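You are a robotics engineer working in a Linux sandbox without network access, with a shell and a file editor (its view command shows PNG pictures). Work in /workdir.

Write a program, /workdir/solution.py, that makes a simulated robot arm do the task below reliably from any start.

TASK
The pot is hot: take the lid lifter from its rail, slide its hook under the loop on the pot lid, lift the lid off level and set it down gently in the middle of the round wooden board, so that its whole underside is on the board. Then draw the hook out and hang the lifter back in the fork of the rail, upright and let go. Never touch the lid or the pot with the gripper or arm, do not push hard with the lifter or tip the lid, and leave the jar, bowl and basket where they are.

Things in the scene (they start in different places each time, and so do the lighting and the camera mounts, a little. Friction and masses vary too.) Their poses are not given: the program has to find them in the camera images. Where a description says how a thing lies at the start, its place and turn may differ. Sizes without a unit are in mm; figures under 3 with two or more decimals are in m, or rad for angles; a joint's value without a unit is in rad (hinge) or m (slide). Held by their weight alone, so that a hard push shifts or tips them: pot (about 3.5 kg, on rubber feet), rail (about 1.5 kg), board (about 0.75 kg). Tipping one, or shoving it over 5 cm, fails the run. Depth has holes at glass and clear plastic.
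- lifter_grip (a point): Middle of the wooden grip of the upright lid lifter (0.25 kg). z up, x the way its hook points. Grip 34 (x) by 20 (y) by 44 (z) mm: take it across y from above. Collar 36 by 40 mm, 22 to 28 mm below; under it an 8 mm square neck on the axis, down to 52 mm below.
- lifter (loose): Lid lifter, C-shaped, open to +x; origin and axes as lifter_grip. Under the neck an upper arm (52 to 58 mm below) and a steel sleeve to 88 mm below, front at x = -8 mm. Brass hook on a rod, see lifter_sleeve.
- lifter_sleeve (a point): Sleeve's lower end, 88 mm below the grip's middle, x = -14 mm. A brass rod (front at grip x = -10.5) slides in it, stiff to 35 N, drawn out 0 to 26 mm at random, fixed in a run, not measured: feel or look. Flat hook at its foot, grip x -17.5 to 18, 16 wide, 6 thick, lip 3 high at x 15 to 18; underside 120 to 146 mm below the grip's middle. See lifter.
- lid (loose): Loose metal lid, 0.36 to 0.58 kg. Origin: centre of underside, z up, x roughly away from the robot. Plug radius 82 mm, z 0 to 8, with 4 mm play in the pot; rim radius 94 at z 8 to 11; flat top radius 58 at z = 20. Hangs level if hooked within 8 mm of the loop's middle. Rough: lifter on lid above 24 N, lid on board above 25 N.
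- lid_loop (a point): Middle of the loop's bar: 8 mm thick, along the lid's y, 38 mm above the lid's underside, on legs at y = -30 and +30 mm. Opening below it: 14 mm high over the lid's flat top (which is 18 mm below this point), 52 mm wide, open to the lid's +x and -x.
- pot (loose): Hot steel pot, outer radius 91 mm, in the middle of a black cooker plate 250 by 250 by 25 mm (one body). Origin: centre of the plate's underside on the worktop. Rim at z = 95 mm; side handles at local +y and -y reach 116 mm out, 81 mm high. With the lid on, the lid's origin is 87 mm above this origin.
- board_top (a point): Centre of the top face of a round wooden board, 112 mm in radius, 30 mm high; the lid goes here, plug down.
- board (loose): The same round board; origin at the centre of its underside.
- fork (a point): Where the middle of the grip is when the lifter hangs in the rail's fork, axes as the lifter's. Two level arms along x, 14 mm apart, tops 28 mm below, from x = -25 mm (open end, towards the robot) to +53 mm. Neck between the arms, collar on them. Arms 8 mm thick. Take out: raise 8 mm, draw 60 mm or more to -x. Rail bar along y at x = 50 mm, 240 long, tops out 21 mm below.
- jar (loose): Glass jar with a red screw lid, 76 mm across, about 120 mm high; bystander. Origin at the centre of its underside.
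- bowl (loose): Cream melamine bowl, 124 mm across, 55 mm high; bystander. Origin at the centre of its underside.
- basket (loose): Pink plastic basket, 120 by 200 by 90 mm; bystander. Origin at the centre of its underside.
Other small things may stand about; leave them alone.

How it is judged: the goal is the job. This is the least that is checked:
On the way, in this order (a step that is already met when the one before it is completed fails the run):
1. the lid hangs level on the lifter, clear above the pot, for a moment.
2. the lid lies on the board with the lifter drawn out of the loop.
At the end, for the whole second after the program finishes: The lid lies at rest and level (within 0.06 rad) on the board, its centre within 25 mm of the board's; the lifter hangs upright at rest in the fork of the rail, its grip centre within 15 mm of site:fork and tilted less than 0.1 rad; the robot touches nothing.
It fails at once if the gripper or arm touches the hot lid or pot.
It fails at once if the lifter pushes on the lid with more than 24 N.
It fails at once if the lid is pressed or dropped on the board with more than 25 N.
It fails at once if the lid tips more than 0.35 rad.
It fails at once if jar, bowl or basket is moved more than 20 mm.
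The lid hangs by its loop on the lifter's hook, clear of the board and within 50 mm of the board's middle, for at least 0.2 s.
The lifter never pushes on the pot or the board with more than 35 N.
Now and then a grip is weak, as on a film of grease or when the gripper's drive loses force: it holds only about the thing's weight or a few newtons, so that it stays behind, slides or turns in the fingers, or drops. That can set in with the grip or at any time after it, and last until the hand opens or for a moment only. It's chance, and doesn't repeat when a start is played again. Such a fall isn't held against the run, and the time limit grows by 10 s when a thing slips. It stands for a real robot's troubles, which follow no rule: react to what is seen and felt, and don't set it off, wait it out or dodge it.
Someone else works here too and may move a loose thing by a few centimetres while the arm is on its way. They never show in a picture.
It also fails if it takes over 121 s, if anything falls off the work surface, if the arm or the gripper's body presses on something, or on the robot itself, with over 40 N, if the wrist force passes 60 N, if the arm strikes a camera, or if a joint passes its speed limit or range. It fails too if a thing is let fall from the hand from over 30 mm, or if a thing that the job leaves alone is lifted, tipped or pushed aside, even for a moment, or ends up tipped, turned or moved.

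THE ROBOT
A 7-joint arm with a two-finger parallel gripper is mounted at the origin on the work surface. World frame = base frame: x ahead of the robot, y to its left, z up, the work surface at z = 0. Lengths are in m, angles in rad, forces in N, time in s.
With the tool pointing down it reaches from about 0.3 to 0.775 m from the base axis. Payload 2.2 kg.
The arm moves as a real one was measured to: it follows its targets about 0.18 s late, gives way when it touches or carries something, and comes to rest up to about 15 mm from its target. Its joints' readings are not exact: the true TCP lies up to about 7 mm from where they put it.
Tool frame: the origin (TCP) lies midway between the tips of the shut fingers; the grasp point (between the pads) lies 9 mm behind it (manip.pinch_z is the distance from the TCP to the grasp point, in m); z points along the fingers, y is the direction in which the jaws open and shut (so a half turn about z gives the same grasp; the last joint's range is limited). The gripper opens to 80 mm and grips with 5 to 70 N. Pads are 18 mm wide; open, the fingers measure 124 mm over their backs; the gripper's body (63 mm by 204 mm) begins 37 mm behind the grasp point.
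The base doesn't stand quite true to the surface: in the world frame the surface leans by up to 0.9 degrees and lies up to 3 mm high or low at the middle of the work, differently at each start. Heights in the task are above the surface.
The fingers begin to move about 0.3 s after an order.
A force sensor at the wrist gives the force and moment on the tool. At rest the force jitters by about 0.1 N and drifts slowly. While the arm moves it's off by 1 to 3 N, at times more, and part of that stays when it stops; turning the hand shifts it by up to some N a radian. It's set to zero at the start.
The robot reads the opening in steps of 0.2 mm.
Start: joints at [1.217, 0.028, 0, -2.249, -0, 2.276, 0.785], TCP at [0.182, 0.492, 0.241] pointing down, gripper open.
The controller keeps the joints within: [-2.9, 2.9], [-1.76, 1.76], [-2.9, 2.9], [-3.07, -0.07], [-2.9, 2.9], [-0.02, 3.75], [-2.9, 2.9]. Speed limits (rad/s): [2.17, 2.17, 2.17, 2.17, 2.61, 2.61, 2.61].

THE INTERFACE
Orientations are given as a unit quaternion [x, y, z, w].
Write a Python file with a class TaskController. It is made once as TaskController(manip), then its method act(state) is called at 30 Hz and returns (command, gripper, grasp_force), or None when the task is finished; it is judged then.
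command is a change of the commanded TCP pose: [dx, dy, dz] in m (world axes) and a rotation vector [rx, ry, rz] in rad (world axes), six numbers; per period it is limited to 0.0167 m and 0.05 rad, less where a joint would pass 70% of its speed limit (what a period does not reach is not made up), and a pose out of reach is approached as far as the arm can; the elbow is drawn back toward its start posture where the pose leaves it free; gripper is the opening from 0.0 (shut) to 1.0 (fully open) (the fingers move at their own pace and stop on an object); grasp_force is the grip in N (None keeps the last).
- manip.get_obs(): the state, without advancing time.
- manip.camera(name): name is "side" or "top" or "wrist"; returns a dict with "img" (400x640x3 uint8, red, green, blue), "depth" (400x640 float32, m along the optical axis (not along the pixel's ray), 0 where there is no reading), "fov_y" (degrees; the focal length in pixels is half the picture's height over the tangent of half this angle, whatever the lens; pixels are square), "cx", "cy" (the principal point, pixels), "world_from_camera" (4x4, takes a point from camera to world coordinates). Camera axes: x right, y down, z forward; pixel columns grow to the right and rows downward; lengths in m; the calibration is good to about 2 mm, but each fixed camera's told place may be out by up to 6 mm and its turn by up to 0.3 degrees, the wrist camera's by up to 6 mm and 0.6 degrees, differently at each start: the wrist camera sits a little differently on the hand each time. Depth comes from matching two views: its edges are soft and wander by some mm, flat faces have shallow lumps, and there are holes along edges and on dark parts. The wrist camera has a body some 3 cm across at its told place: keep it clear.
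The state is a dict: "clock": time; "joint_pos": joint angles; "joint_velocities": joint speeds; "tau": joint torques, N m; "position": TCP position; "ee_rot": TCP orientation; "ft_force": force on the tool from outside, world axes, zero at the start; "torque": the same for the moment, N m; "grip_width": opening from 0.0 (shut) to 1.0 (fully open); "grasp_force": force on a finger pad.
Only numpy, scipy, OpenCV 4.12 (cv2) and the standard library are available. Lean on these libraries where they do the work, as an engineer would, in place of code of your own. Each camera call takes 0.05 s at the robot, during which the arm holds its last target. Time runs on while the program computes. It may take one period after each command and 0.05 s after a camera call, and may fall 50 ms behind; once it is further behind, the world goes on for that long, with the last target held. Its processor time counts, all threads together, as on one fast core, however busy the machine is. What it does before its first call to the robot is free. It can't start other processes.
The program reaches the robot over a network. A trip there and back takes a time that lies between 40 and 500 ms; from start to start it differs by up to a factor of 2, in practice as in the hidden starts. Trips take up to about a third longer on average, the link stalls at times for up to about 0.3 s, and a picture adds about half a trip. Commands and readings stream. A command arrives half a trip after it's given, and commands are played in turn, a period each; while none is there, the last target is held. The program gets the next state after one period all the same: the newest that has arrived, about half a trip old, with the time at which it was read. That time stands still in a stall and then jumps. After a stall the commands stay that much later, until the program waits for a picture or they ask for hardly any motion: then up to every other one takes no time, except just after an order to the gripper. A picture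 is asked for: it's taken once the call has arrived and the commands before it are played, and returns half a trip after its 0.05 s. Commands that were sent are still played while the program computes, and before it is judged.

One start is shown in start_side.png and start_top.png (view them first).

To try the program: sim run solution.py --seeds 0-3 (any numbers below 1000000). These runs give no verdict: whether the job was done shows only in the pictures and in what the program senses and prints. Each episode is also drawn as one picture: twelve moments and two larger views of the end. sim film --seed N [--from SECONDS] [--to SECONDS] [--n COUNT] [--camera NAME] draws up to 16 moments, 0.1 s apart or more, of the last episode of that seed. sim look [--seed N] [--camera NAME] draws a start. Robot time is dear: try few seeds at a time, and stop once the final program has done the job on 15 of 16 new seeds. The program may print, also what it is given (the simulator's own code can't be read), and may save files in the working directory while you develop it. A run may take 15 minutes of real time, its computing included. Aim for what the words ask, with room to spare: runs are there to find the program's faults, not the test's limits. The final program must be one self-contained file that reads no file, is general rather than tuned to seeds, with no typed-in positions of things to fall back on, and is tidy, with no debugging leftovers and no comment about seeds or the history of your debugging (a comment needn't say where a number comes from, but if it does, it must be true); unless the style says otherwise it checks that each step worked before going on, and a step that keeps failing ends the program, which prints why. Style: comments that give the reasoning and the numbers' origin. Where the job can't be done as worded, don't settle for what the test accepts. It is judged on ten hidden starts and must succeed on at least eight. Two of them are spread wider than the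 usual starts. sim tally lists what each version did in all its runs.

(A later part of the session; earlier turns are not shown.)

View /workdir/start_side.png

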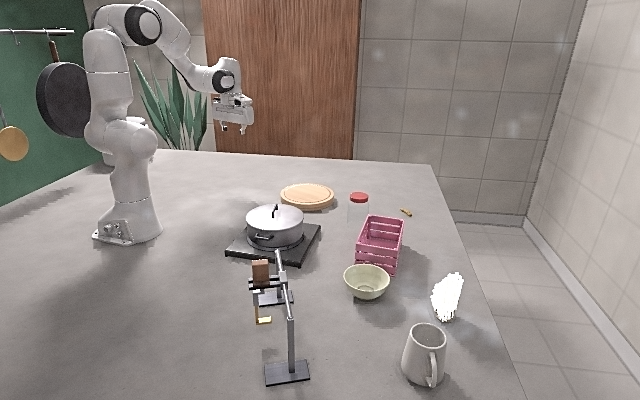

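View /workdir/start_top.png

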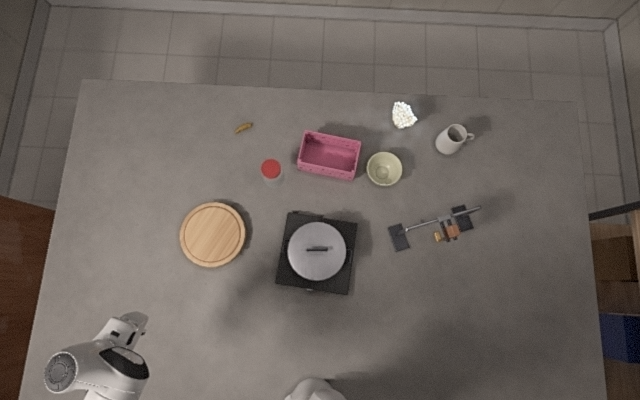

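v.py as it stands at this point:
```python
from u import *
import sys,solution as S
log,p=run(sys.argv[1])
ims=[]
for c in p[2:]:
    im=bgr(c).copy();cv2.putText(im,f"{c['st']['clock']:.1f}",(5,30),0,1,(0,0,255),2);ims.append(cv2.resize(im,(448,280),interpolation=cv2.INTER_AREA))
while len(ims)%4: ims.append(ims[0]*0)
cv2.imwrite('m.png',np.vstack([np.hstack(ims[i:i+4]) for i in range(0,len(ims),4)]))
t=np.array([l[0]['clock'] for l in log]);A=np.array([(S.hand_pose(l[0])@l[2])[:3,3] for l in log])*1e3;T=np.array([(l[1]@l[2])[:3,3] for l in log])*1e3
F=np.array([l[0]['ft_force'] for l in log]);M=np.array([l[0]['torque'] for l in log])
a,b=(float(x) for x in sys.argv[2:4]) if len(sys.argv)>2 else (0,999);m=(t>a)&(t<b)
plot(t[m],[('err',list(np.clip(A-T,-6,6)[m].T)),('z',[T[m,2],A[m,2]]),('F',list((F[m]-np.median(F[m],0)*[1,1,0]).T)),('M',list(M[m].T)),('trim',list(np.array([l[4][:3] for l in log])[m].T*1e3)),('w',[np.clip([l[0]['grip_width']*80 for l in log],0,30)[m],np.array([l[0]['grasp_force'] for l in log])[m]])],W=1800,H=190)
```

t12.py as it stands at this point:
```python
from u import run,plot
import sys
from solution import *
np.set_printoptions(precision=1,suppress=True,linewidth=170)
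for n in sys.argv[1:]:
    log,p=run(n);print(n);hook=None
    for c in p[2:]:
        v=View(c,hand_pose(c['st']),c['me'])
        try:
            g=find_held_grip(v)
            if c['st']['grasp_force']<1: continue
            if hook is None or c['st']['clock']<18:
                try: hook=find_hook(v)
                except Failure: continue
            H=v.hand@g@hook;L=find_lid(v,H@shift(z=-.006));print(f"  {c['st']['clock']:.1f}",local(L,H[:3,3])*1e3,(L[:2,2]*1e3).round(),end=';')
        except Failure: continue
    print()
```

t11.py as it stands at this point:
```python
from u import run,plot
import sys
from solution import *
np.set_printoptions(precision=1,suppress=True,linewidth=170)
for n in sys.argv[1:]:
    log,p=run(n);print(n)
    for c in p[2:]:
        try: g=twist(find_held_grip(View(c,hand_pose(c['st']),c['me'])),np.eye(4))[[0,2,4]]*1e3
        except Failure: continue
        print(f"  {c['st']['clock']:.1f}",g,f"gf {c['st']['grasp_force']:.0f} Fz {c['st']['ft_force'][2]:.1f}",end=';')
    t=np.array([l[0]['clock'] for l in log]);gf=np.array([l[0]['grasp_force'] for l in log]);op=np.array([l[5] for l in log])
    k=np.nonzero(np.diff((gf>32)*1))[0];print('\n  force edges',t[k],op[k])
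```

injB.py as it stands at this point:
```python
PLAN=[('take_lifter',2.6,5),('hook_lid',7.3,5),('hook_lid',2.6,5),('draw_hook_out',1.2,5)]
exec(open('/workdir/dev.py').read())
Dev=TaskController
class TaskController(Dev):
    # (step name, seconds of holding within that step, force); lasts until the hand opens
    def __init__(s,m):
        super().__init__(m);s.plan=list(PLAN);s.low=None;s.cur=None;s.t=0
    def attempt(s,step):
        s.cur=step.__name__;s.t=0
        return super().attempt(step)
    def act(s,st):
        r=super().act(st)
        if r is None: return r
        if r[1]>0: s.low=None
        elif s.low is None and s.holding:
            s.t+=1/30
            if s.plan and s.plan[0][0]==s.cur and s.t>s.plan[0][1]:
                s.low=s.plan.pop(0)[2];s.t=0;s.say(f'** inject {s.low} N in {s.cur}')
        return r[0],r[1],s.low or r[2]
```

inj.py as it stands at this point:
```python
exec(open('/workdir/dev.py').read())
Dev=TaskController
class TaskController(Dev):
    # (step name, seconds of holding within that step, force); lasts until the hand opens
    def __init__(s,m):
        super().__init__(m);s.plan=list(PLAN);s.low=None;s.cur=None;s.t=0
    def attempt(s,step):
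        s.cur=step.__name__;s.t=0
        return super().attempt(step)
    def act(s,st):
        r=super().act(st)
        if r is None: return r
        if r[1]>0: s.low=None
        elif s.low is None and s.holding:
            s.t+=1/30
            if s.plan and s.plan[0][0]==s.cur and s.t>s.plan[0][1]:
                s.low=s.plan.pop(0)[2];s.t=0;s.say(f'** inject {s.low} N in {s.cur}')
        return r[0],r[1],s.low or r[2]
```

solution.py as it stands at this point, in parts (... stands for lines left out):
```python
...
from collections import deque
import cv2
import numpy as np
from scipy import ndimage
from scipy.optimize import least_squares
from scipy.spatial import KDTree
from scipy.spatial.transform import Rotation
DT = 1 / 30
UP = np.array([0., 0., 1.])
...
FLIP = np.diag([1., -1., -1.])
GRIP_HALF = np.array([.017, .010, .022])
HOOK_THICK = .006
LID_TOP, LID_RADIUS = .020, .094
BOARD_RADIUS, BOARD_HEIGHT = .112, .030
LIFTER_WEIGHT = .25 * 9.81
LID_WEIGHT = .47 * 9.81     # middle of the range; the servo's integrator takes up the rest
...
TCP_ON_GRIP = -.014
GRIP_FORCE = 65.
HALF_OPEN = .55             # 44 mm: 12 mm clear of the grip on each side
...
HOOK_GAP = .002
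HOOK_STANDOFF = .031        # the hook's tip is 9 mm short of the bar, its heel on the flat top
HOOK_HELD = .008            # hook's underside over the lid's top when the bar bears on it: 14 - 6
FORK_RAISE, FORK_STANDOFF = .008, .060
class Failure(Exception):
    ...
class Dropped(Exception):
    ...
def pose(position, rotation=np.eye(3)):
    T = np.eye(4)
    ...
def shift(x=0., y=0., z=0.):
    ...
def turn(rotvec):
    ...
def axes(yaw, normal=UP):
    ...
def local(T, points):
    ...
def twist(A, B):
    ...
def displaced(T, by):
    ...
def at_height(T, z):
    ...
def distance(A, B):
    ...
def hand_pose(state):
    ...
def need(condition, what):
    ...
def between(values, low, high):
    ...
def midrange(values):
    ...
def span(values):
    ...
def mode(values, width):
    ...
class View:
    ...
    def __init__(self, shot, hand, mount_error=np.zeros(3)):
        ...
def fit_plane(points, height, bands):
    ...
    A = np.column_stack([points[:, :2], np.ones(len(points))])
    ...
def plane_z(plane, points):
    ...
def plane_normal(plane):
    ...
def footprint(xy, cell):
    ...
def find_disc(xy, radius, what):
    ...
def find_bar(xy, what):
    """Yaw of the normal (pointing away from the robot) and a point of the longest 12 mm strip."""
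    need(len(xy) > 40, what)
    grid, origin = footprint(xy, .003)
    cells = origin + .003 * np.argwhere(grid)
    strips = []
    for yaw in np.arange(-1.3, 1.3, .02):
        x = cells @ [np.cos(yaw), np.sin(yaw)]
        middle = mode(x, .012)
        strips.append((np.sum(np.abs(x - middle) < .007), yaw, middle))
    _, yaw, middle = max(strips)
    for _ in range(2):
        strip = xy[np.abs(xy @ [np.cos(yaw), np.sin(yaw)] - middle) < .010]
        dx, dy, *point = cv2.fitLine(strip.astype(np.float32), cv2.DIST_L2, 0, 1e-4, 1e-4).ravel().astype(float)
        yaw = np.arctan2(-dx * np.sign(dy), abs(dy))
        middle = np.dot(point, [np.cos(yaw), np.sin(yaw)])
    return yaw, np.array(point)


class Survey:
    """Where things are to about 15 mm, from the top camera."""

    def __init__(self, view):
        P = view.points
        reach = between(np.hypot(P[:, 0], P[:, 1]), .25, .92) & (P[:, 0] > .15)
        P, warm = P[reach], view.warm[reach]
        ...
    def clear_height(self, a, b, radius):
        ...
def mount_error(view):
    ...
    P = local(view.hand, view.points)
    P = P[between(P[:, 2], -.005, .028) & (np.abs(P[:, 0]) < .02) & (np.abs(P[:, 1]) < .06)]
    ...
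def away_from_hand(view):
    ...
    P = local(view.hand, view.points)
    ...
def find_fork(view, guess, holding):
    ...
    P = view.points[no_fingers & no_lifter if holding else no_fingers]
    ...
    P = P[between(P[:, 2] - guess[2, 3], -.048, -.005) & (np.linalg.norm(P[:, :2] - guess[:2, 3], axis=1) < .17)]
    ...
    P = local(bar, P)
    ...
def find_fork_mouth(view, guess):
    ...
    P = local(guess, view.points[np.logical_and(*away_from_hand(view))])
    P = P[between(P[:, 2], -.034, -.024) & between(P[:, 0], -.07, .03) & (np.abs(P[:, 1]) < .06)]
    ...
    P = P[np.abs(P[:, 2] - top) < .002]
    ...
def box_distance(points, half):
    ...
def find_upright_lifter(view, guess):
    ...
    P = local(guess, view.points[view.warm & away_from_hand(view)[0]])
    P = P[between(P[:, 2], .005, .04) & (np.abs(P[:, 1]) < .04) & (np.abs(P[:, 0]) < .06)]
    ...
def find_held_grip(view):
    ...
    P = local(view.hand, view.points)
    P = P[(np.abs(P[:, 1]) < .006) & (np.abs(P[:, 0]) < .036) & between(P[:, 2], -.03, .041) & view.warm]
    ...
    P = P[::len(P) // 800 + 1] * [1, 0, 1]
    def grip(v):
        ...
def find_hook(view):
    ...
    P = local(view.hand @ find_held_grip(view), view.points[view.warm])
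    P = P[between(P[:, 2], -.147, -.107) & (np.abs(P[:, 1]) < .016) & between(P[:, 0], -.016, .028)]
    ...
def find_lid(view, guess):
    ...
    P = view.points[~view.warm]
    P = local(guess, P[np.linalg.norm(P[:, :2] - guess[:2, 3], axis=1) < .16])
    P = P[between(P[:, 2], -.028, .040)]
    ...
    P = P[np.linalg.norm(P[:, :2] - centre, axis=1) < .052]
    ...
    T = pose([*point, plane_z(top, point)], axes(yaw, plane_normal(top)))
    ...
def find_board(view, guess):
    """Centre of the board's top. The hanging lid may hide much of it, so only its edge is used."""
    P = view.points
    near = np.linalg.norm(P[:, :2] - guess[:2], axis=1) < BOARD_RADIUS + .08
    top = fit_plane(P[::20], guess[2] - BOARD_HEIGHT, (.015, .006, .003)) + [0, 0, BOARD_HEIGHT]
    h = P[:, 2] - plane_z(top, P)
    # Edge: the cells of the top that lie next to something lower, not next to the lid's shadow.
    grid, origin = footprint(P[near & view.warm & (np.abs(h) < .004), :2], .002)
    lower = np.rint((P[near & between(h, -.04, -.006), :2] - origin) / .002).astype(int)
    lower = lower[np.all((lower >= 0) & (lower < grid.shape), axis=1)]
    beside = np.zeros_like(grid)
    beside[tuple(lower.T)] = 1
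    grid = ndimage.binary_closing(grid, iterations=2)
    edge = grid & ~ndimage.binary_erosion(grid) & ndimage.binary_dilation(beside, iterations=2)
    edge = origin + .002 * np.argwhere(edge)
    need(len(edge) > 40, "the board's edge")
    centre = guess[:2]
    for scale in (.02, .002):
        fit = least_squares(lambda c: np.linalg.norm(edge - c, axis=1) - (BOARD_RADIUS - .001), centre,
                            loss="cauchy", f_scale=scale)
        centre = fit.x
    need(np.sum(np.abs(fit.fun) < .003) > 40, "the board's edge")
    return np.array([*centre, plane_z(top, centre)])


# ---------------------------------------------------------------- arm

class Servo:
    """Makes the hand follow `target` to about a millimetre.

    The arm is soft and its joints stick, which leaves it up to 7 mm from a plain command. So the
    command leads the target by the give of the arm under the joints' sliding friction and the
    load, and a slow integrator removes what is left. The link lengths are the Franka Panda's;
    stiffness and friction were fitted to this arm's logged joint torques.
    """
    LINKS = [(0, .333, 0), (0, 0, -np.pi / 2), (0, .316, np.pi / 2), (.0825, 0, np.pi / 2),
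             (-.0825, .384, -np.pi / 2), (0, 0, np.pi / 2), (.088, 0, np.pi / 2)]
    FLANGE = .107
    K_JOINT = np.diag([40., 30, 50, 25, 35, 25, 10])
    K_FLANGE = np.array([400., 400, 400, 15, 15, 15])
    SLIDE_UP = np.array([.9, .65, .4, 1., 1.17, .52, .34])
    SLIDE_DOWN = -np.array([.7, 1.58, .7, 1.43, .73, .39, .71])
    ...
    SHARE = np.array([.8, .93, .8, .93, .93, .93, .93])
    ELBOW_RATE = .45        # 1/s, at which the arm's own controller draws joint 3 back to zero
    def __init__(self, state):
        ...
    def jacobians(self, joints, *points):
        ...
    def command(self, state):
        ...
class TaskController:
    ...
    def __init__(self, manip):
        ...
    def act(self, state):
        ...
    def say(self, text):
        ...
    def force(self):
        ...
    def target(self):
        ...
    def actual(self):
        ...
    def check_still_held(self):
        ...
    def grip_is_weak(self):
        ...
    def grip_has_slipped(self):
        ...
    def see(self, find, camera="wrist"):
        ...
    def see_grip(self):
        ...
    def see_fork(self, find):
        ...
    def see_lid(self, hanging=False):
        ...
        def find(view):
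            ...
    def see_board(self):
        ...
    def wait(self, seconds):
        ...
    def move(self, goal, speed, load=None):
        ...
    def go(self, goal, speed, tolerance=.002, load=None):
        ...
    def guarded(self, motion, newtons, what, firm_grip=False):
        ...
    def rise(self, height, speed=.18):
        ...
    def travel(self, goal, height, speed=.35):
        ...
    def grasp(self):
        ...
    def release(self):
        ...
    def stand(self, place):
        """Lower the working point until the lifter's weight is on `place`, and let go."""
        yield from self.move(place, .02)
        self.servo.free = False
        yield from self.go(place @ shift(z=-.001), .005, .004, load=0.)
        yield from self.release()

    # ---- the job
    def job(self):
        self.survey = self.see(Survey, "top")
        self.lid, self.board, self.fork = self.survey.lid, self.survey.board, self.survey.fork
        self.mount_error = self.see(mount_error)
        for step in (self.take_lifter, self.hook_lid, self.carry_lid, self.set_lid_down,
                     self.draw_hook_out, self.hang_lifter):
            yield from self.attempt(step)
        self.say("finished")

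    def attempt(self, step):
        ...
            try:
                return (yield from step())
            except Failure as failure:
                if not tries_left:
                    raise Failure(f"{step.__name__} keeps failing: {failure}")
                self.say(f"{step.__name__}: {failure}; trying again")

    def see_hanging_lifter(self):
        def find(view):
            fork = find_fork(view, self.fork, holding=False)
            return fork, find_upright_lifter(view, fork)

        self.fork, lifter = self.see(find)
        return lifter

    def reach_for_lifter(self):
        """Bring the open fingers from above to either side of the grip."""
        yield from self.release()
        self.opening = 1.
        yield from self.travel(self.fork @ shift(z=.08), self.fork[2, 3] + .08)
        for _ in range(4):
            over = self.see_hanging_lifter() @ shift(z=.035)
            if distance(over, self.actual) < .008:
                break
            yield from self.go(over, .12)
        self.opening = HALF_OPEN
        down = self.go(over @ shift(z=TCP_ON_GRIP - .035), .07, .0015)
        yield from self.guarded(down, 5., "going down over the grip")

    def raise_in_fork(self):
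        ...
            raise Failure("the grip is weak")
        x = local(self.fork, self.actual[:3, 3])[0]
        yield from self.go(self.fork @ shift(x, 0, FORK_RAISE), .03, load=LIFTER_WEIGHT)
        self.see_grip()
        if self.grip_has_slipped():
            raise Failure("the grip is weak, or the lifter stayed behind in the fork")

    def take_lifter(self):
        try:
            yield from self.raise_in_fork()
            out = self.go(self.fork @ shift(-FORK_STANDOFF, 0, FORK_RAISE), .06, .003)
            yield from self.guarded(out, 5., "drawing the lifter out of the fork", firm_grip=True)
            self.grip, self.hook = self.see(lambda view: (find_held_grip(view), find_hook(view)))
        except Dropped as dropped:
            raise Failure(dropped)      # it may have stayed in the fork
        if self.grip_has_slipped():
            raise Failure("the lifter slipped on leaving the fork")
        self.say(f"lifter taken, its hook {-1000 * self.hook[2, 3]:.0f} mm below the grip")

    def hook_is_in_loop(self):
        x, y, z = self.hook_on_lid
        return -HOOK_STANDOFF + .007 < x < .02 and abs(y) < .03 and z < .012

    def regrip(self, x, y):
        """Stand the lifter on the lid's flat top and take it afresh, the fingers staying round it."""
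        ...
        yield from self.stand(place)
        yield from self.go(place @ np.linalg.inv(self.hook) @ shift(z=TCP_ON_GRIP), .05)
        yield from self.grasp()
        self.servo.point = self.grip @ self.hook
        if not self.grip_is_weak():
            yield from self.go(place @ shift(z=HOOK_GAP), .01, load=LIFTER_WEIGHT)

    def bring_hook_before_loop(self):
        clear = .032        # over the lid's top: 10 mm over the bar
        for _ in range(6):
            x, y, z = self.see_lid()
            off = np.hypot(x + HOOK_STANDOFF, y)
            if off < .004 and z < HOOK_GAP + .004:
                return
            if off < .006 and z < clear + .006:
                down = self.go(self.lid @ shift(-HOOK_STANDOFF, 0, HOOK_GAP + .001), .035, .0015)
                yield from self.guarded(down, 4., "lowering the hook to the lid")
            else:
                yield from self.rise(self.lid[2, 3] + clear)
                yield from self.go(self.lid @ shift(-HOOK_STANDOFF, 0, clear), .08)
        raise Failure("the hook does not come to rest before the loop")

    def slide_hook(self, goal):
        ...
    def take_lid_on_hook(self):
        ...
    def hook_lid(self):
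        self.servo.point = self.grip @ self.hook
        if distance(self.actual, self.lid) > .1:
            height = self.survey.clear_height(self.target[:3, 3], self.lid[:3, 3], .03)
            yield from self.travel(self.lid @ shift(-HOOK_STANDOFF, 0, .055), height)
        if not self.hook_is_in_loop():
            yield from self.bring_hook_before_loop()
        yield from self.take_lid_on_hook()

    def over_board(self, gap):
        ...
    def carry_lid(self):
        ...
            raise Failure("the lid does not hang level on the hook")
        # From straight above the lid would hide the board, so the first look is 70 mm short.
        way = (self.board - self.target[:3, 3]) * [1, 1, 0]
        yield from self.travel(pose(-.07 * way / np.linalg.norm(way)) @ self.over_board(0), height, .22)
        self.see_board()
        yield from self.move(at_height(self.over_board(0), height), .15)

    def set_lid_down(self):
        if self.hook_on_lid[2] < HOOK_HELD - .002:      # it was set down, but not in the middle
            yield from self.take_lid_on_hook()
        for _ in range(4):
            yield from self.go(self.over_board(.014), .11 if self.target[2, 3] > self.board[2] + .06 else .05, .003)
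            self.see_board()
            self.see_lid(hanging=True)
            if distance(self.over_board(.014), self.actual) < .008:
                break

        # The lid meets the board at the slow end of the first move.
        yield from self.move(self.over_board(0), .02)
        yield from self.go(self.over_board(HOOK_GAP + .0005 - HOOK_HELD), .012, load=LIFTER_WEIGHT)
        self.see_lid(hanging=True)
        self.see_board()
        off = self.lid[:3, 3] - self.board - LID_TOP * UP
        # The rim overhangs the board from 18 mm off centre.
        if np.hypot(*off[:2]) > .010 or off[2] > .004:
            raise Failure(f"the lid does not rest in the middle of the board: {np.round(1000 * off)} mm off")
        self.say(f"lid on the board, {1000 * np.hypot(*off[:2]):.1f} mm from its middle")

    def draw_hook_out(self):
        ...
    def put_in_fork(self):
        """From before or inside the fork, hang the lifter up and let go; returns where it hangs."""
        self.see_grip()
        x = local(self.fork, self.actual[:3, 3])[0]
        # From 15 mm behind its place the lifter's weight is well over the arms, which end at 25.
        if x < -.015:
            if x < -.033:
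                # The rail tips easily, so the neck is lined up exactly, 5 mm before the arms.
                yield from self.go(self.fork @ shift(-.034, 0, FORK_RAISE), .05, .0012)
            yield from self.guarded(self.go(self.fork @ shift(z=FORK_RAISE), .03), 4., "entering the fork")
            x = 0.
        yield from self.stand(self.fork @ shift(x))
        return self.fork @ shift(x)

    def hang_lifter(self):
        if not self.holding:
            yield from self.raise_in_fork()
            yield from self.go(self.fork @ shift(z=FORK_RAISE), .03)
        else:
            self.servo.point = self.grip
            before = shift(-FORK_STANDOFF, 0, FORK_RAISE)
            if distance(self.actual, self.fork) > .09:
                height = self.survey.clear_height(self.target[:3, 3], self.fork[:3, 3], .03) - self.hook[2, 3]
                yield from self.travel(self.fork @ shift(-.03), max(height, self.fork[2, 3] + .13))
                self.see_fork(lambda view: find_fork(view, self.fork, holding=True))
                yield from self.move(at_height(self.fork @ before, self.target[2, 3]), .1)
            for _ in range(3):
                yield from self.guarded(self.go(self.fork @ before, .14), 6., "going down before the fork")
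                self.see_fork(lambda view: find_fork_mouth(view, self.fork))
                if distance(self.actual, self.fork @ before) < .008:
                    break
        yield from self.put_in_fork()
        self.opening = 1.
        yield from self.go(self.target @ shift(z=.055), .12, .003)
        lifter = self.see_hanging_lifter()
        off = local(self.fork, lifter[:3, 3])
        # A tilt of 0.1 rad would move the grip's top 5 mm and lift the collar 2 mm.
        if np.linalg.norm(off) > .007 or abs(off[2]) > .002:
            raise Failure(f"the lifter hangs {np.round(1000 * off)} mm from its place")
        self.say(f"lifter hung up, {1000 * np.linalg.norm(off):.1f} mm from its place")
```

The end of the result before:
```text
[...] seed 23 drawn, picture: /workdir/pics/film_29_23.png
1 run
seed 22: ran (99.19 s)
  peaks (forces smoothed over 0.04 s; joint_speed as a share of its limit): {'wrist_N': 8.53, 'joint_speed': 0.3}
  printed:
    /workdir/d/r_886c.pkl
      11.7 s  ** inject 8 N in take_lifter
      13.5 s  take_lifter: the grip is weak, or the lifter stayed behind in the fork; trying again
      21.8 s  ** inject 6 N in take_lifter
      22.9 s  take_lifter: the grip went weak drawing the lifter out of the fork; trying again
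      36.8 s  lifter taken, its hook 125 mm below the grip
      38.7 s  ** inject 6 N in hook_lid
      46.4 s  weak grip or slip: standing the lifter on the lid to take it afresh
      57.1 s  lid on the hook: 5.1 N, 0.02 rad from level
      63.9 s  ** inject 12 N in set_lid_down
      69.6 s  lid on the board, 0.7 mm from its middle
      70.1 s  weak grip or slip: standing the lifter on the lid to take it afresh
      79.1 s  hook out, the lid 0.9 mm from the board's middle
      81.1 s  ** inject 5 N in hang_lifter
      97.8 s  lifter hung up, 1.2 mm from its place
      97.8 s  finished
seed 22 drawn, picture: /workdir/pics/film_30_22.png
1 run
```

```bash
cd /workdir; python3 v.py 4a8b 15 52; OMP_NUM_THREADS=1 python3 t12.py 4a8b;  OMP_NUM_THREADS=1 python3 t11.py 4a8b
```

View /workdir/m.png

View /workdir/m2.png

```text
4a8b
  38.6 [-31.   -1.   31.2] [-16.  24.];  40.9 [-30.3  -1.    2.8] [-16.  22.];  41.4 [-30.2  -0.6   2.9] [-16.  22.];  43.5 [-12.4  -0.1   2.1] [-16.  23.];  47.4 [-11.3   0.    8.5] [-13.  31.];  49.9 [-11.4   0.    8.6] [-10.  35.];  50.4 [-11.2  -0.    8.5] [-10.  34.];  50.9 [-11.5   0.3   8.6] [-10.  34.];  51.4 [-11.3   0.1   8.5] [-9. 35.];  51.9 [-11.2   0.2   8.6] [-10.  34.];  52.4 [-10.8  -0.1   8.5] [-10.  35.];  52.9 [-11.1   0.    8.6] [-9. 34.];  53.4 [-11.3   0.1   8.6] [-9. 34.];  53.9 [-10.8  -0.    8.5] [-9. 34.];  54.4 [-11.    0.1   8.5] [-9. 35.];  54.9 [-11.5   0.2   8.6] [-9. 34.];  55.4 [-11.2   0.3   8.5] [-9. 34.];  55.9 [-11.2   0.1   8.6] [-10.  35.];  56.4 [-10.9   0.2   8.5] [-10.  35.];  56.9 [-10.5   0.2   8.5] [-10.  35.];
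4a8b
  10.2 [  0.4 -36.   -0.5] gf 0 Fz -0.2;  12.5 [ 0.7 14.4 -0.3] gf 0 Fz 0.4;  14.2 [ 0.5 14.6 -2.6] gf 65 Fz 0.2;  16.0 [ 0.5 14.5 -6.1] gf 65 Fz -2.3;  18.8 [ 0.5 14.6 -1.4] gf 5 Fz -2.5;  26.4 [ 0.6 15.5 -2.2] gf 0 Fz 0.5;  28.1 [ 0.6 15.4 -3.1] gf 65 Fz 0.6;  29.9 [ 0.6 15.4 -3.1] gf 65 Fz -2.2;  32.6 [ 0.6 15.5 -0.1] gf 65 Fz -2.3;  36.6 [ 0.8 15.6 -1.1] gf 65 Fz -2.6;  38.6 [ 0.6 15.5  0.1] gf 65 Fz -2.2;  40.9 [ 0.6 15.4 -3.1] gf 65 Fz -2.1;  41.4 [ 0.6 15.6 -4.7] gf 65 Fz -2.1;  43.5 [ 0.6 15.6  0.7] gf 5 Fz -2.5;  47.4 [ 0.6 14.7 22.9] gf 5 Fz -6.5;  49.9 [ 0.7 15.1 24.3] gf 5 Fz -6.5;  50.4 [ 0.8 15.  22.3] gf 5 Fz -6.5;  50.9 [ 0.7 15.  25.7] gf 5 Fz -6.8;  51.4 [ 0.8 15.  22.6] gf 5 Fz -6.8;  51.9 [ 0.7 15.1 25.1] gf 5 Fz -6.8;  52.4 [ 0.7 15.  22. ] gf 5 Fz -6.6;  52.9 [ 0.8 15.1 22.7] gf 5 Fz -6.6;  53.4 [ 0.7 15.  23.8] gf 5 Fz -6.6;  53.9 [ 0.8 15.  22. ] gf 5 Fz -6.7;  54.4 [ 0.8 15.  20.6] gf 5 Fz -6.9;  54.9 [ 0.8 15.  25. ] gf 5 Fz -6.8;  55.4 [ 0.7 15.  22.3] gf 5 Fz -6.7;  55.9 [ 0.7 15.  22. ] gf 5 Fz -6.7;  56.4 [ 0.8 15.  21.6] gf 5 Fz -6.6;  56.9 [ 0.7 14.9 19.7] gf 5 Fz -6.7;
  force edges [13.4 17.5 24.9 25.2 27.3 42.3] [0.  0.  0.6 0.6 0.  0. ]
```

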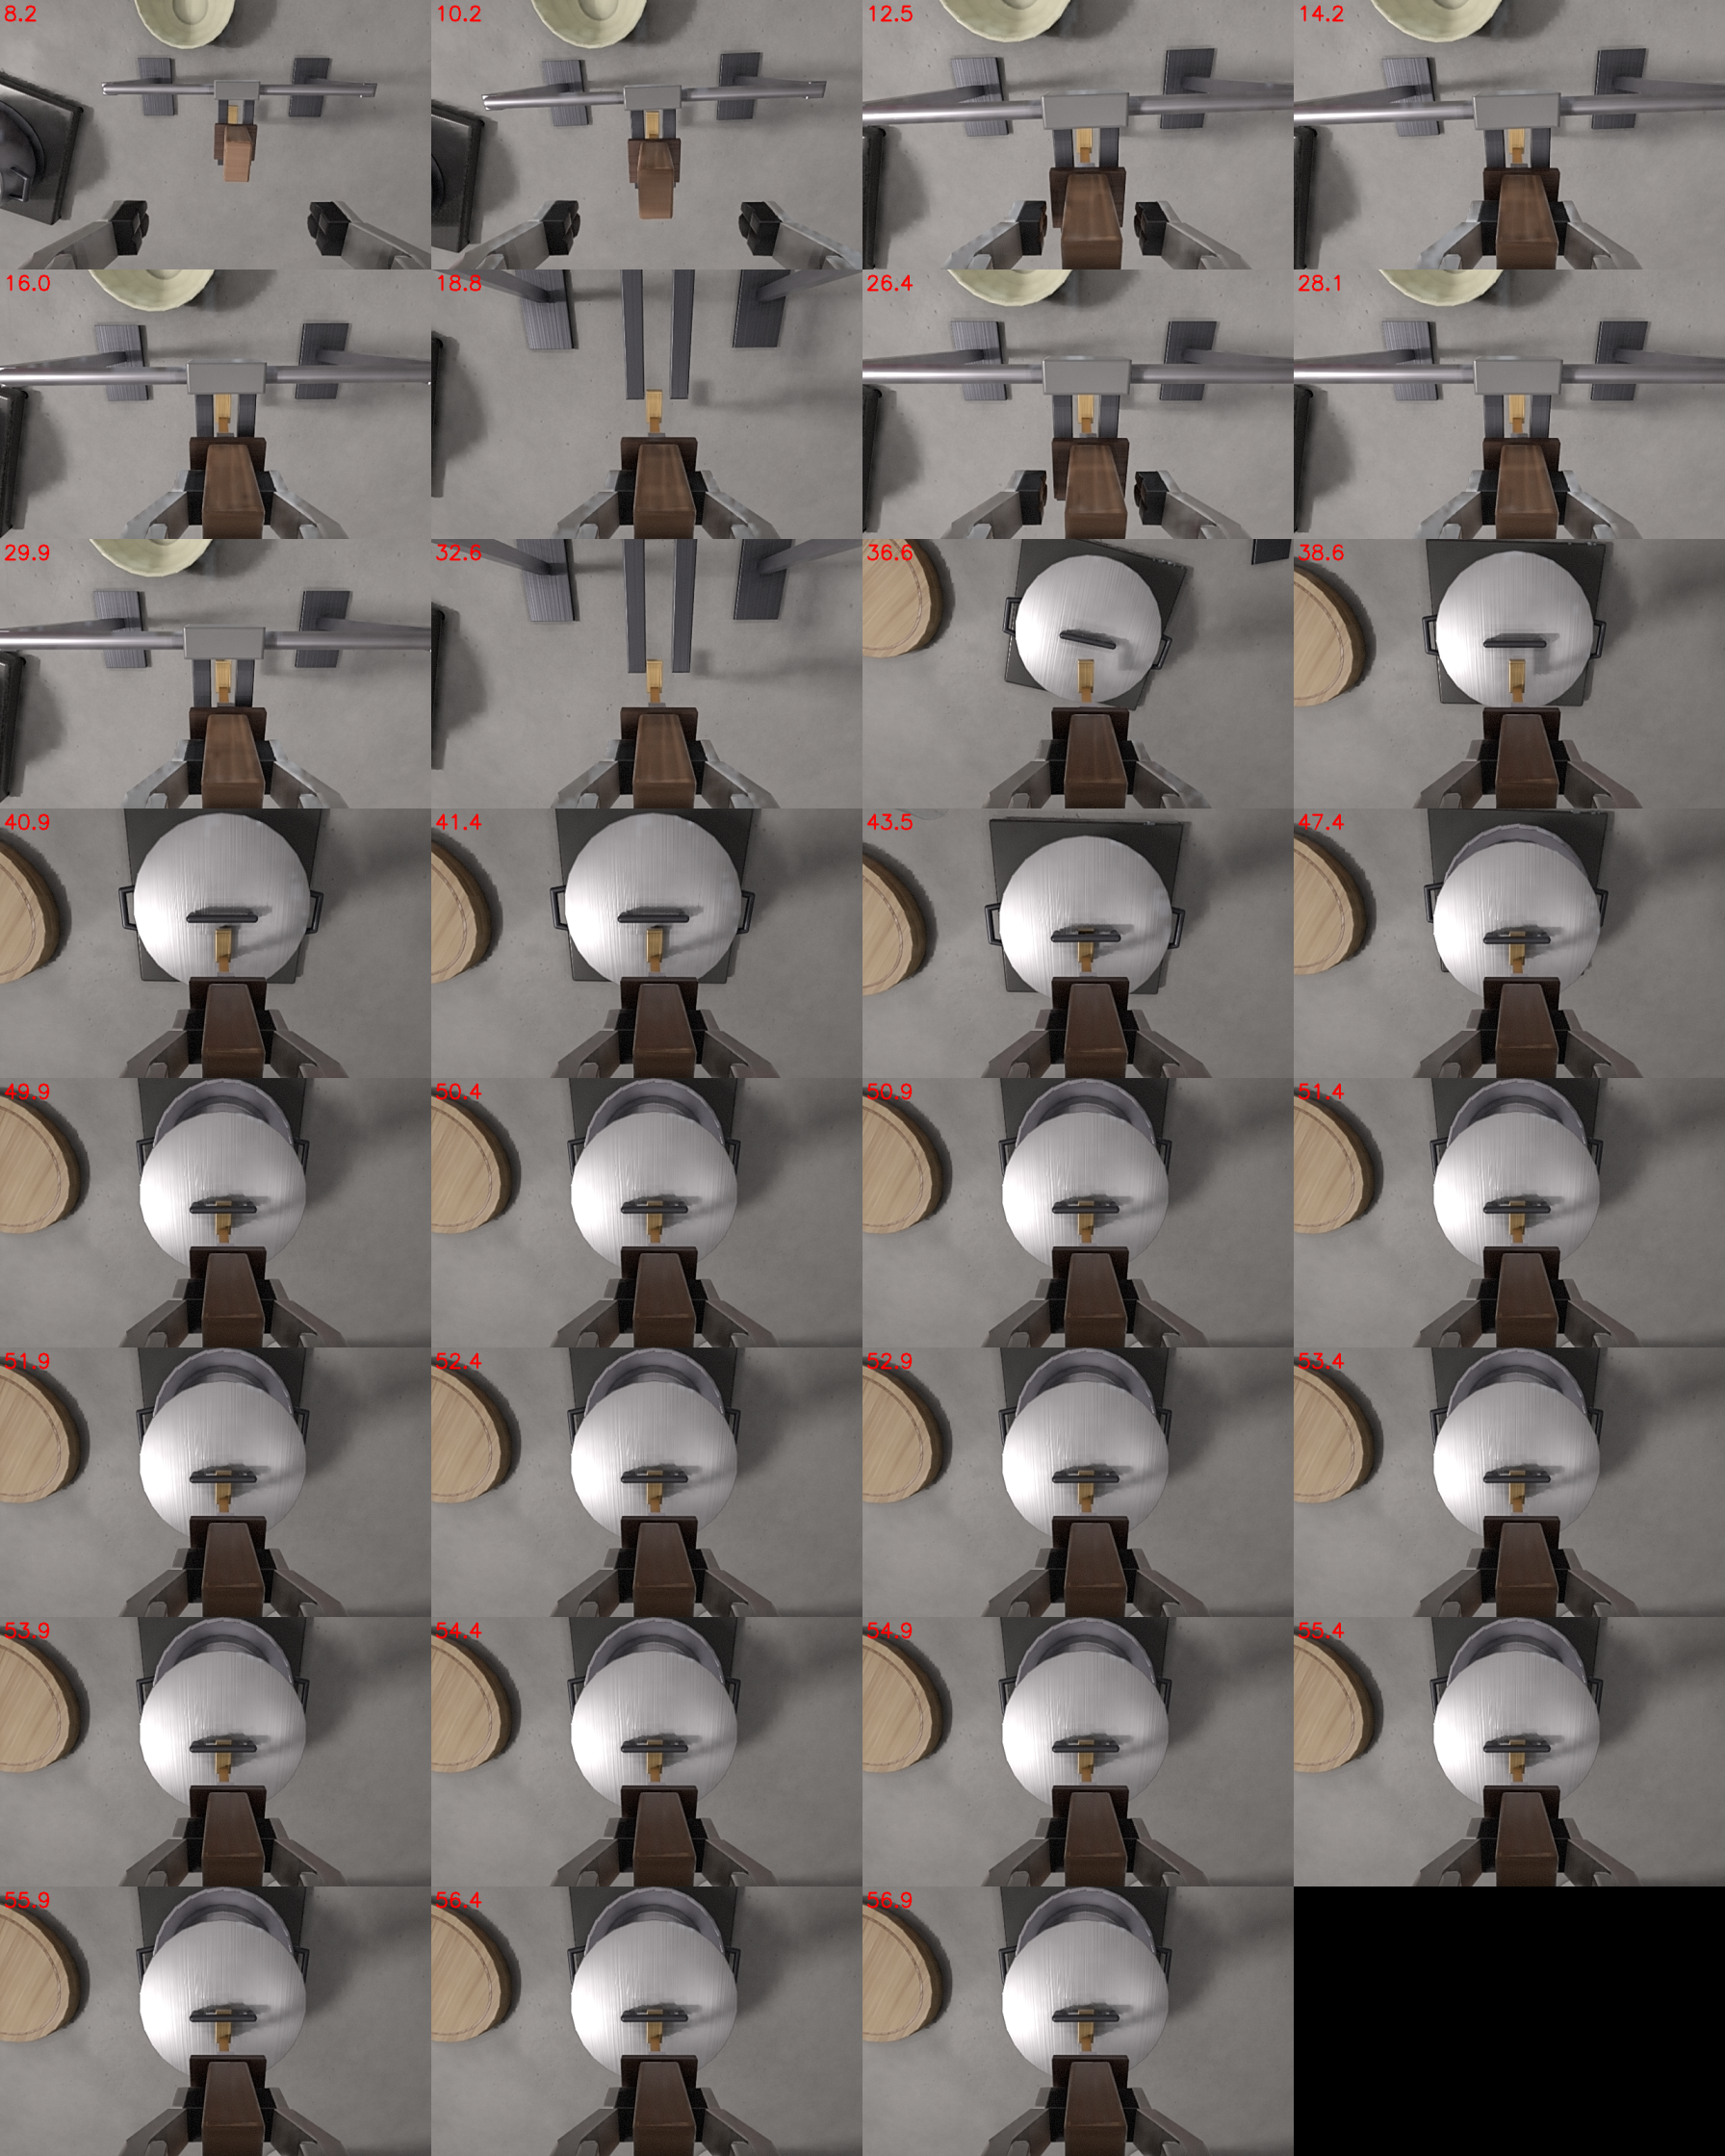

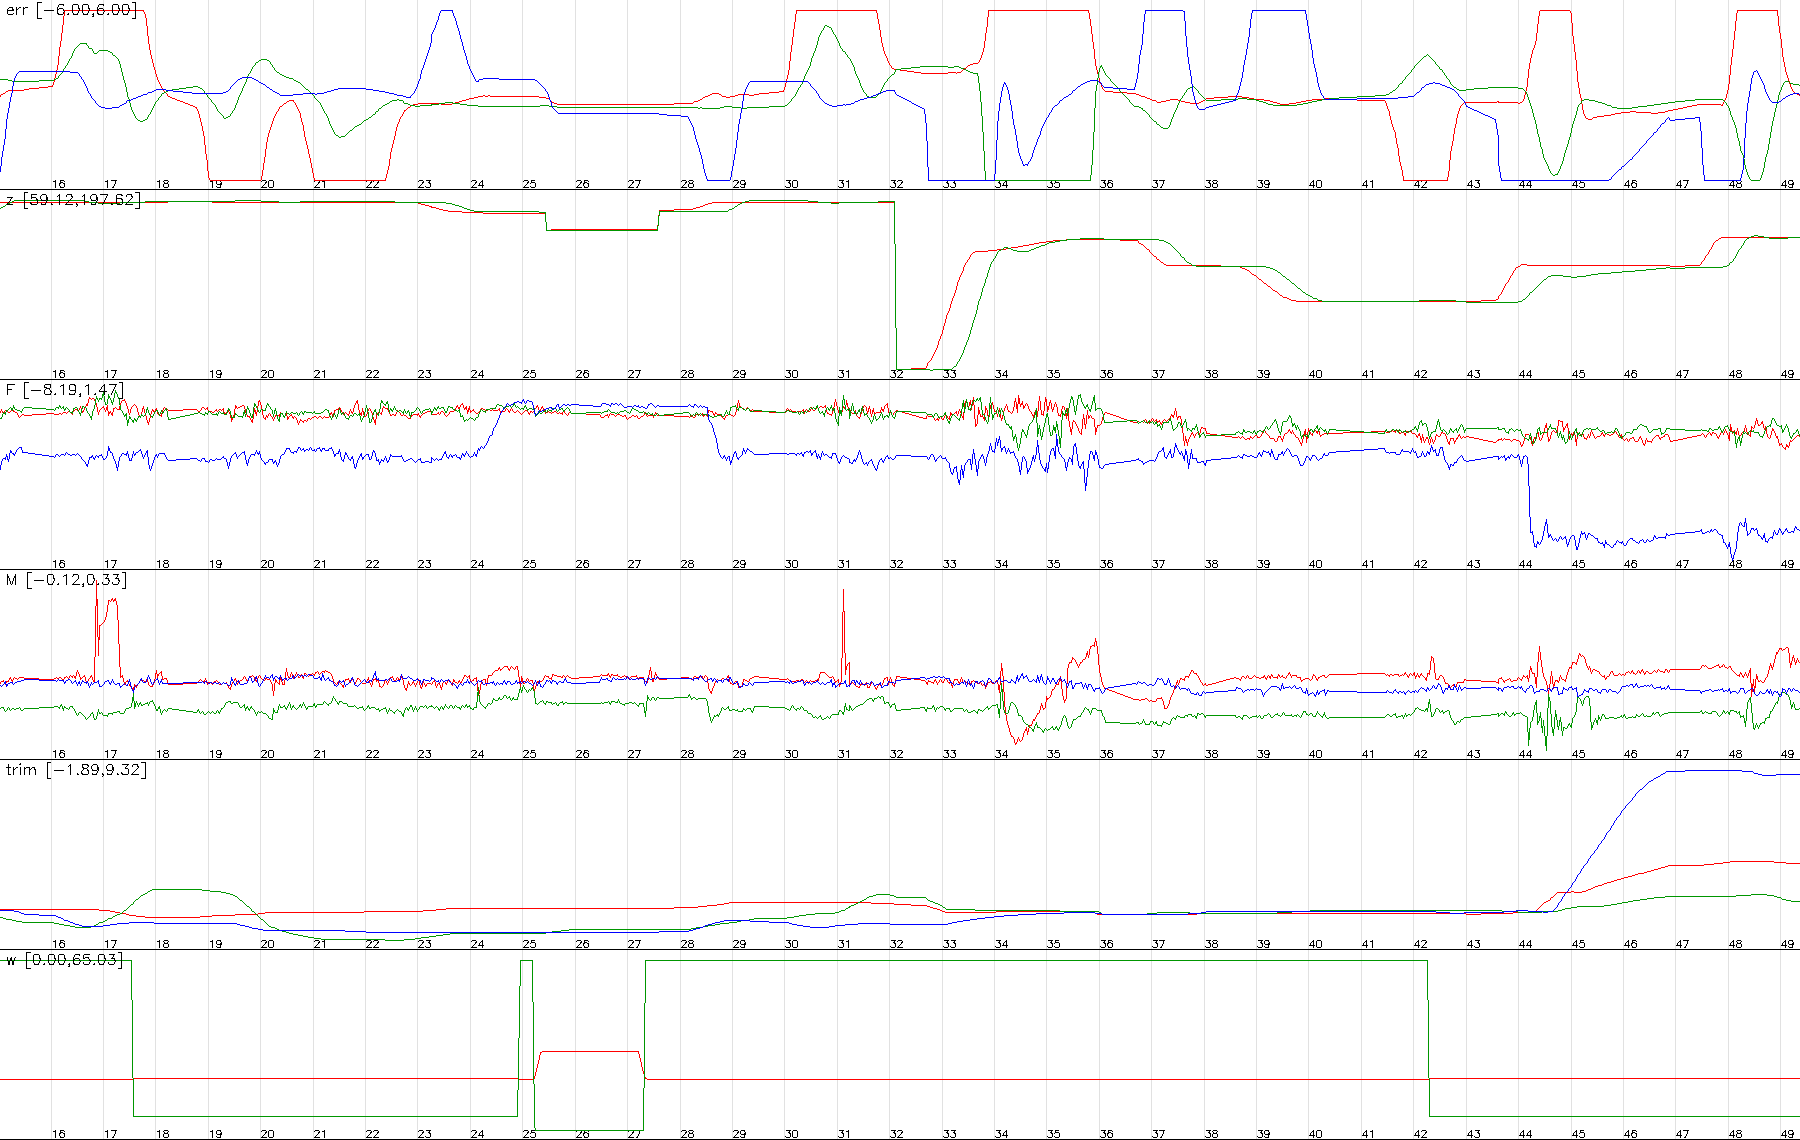

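```bash
cd /workdir; python3 - <<'E'
s=open('/workdir/solution.py').read()
def rep(a,b,new):
    global s
    i=s.index(a);j=s.index(b,i) if b else len(s);s=s[:i]+new+s[j:]
def sub(a,b):
    global s
    assert s.count(a)==1,a
    s=s.replace(a,b)
sub('''        if not self.hook_is_in_loop():
            yield from self.bring_hook_before_loop()
''','''        yield from self.bring_hook_to_loop()
''')
sub('''    def bring_hook_before_loop(self):
''','''    def bring_hook_to_loop(self):
        """Down to the lid's top before the loop, looking between moves in case the pot is moved."""
''')
sub('''            if off < .004 and z < HOOK_GAP + .004:''','''            if self.hook_is_in_loop() or (off < .004 and z < HOOK_GAP + .004):''')
sub('''        if self.hook_on_lid[2] < HOOK_HELD - .002:      # it was set down, but not in the middle''','''        if self.servo.load < LID_WEIGHT:        # it has been set down, but not in the middle''')
sub(".11 if self.target[2, 3] > self.board[2] + .06 else .05",".1")
sub('''        for _ in range(4):
            yield from self.go(self.over_board(.014)''','''        for _ in range(4):      # until the board is seen to have stayed where it was
            yield from self.go(self.over_board(.014)''')
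sub('''        yield from self.release()
        self.opening = 1.
''','''        if self.opening < HALF_OPEN:
            yield from self.release()
        self.opening = 1.
''')
rep("    def take_lifter","    def hook_is_in_loop",'''    def take_lifter(self):
        yield from self.raise_in_fork()
        out = self.go(self.fork @ shift(-FORK_STANDOFF, 0, FORK_RAISE), .05, .003)
        yield from self.guarded(out, 5., "drawing the lifter out of the fork", firm_grip=True)
        self.grip, self.hook = self.see(lambda view: (find_held_grip(view), find_hook(view)))
        if self.grip_has_slipped():
            raise Failure("the lifter slipped on leaving the fork")
        self.say(f"lifter taken, its hook {-1000 * self.hook[2, 3]:.0f} mm below the grip")

''')
rep("        for step in (self.take_lifter","    def see_hanging_lifter",'''        # A lifter that leaves the fingers at the rail may have stayed in the fork and is sought
        # there. One that falls anywhere else is not picked up.
        yield from self.attempt(self.take_lifter, retry_on=(Failure, Dropped))
        for step in (self.hook_lid, self.carry_lid, self.set_lid_down, self.draw_hook_out):
            yield from self.attempt(step)
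        yield from self.attempt(self.hang_lifter, retry_on=(Failure, Dropped))
        self.say("finished")

    def attempt(self, step, retry_on=Failure):
        """Each step can be begun again from wherever it has failed."""
        for tries_left in reversed(range(6)):
            try:
                return (yield from step())
            except retry_on as failure:
                if not tries_left:
                    raise Failure(f"{step.__name__} keeps failing: {failure}")
                self.say(f"{step.__name__}: {failure}; trying again")

''')
rep("    def hang_lifter",None,'''    def bring_lifter_to_fork(self):
        before = shift(-FORK_STANDOFF, 0, FORK_RAISE)
        if distance(self.actual, self.fork) > .09:
            # From 130 mm up and 30 mm back the whole rail is in the picture, even if it was moved.
            height = self.survey.clear_height(self.target[:3, 3], self.fork[:3, 3], .03) - self.hook[2, 3]
            yield from self.travel(self.fork @ shift(-.03), max(height, self.fork[2, 3] + .13))
            self.see_fork(lambda view: find_fork(view, self.fork, holding=True))
            yield from self.move(at_height(self.fork @ before, self.target[2, 3]), .1)
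        for _ in range(3):
            yield from self.guarded(self.go(self.fork @ before, .14), 6., "going down before the fork")
            self.see_fork(lambda view: find_fork_mouth(view, self.fork))
            if distance(self.actual, self.fork @ before) < .008:
                return
        raise Failure("the lifter does not come to rest before the fork")

    def hang_lifter(self):
        if not self.holding:        # it has been hung, but badly
            yield from self.raise_in_fork()
            yield from self.go(self.fork @ shift(z=FORK_RAISE), .03)
        self.servo.point = self.grip
        if distance(self.actual, self.fork) > .017:
            yield from self.bring_lifter_to_fork()
        yield from self.put_in_fork()
        self.opening = 1.
        yield from self.go(self.target @ shift(z=.055), .12, .003)
        lifter = self.see_hanging_lifter()
        off = local(self.fork, lifter[:3, 3])
        # Tilted by 0.1 rad on its collar, the grip's top would be 5 mm aside and 2 mm high.
        if np.linalg.norm(off) > .005 or abs(off[2]) > .0015:
            raise Failure(f"the lifter hangs {np.round(1000 * off)} mm from its place")
        self.say(f"lifter hung up, {1000 * np.linalg.norm(off):.1f} mm from its place")
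''')
sub("# The rail tips easily, so the neck is lined up exactly, 5 mm before the arms.","# The neck has 3 mm of play and a push may tip the rail: line up 5 mm before the arms.")
sub("Where things are to about 15 mm","Where things are to about 20 mm")
sub("which leaves it up to 7 mm from a plain command","which leaves it several mm from a plain command")
open('/workdir/solution.py','w').write(s)
E
sed -i 's/def attempt(s,step):/def attempt(s,step,**k):/;s/attempt(step)/attempt(step,**k)/' inj.py
(echo "PLAN=[('hook_lid',7.3,5),('hook_lid',2.6,5),('draw_hook_out',1.2,5)]"; cat inj.py) > injB.py
# C: shifts the believed board and fork places once, to exercise the corrective paths
(echo "PLAN=[]"; cat inj.py; cat <<'E'
Inj=TaskController
class TaskController(Inj):
    n=0;k=0
    def over_board(s,gap):
        T=super().over_board(gap)
        if gap<=0 and s.cur=='set_lid_down' and s.n<2: s.n+=1;return pose([.012,.015,0])@T
        return T
    def stand(s,place):
        if s.cur=='hang_lifter' and not s.k: s.k=1;place=place@shift(-.011)
        return super().stand(place)
E
) > injC.py
sim run injB.py --seeds 23 & sim run injC.py --seeds 24; wait
```

```text
seed 24: ran (33.43 s, 0.05 s of it while the program computed)
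  peaks (forces smoothed over 0.04 s; joint_speed as a share of its limit): {'wrist_N': 7.31, 'joint_speed': 0.34}; upsets: ['board was moved 35 mm at 2.8 s']
  printed:
    /workdir/d/r_7f6d.pkl
      15.1 s  lifter taken, its hook 131 mm below the grip
      27.6 s  lid on the hook: 4.5 N, 0.02 rad from level
    Traceback (most recent call last):
      File "<string>", line 16, in act
      File "solution.py", line 481, in act
        next(self.steps)
        ~~~~^^^^^^^^^^^^
      File "solution.py", line 652, in job
        yield from self.attempt(step)
      File "solution.py", line 660, in attempt
        return (yield from step())
                ^^^^^^^^^^^^^^^^^
      File "solution.py", line 811, in carry_lid
        self.see_board()
        ~~~~~~~~~~~~~~^^
      File "solution.py", line 552, in see_board
        self.board = self.see(lambda view: find_board(view, self.board))
                     ~~~~~~~~^^^^^^^^^^^^^^^^^^^^^^^^^^^^^^^^^^^^^^^^^^^
      File "solution.py", line 528, in see
        return find(View(shot, hand_pose(self.state), self.mount_error))
      File "solution.py", line 552, in <lambda>
        self.board = self.see(lambda view: find_board(view, self.board))
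                                           ~~~~~~~~~~^^^^^^^^^^^^^^^^^^
      File "solution.py", line 360, in find_board
        grid, origin = footprint(P[near & view.warm & (np.abs(h) < .004), :2], .002)
                       ~~~~~~~~~^^^^^^^^^^^^^^^^^^^^^^^^^^^^^^^^^^^^^^^^^^^^^^^^^^^^
      File "solution.py", line 164, in footprint
        origin = xy.min(0) - 4 * cell
                 ~~~~~~^^^
    ValueError: zero-size array to reduction operation minimum which has no identity
seed 24 drawn, picture: /workdir/pics/film_31_24.png
1 run
seed 23: ran (100.27 s, 0.34 s of it while the program computed)
  peaks (forces smoothed over 0.04 s; joint_speed as a share of its limit): {'wrist_N': 7.68, 'joint_speed': 0.36}; upsets: ['board was moved 27 mm at 59.3 s']
  printed:
    /workdir/d/r_fe13.pkl
      17.8 s  lifter taken, its hook 137 mm below the grip
      27.2 s  ** inject 5 N in hook_lid
      28.3 s  hook_lid: the grip went weak sliding the hook; trying again
      29.3 s  weak grip or slip: standing the lifter on the lid to take it afresh
      37.2 s  ** inject 5 N in hook_lid
      41.1 s  hook_lid: the lifter slid in the fingers; trying again
      42.1 s  weak grip or slip: standing the lifter on the lid to take it afresh
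      52.0 s  lid on the hook: 5.1 N, 0.05 rad from level
      67.9 s  lid on the board, 1.8 mm from its middle
      69.6 s  ** inject 5 N in draw_hook_out
      70.6 s  draw_hook_out: the grip went weak sliding the hook; trying again
      71.1 s  weak grip or slip: standing the lifter on the lid to take it afresh
      80.0 s  hook out, the lid 0.8 mm from the board's middle
      98.8 s  lifter hung up, 1.5 mm from its place
      98.8 s  finished
seed 23 drawn, picture: /workdir/pics/film_32_23.png
1 run
```

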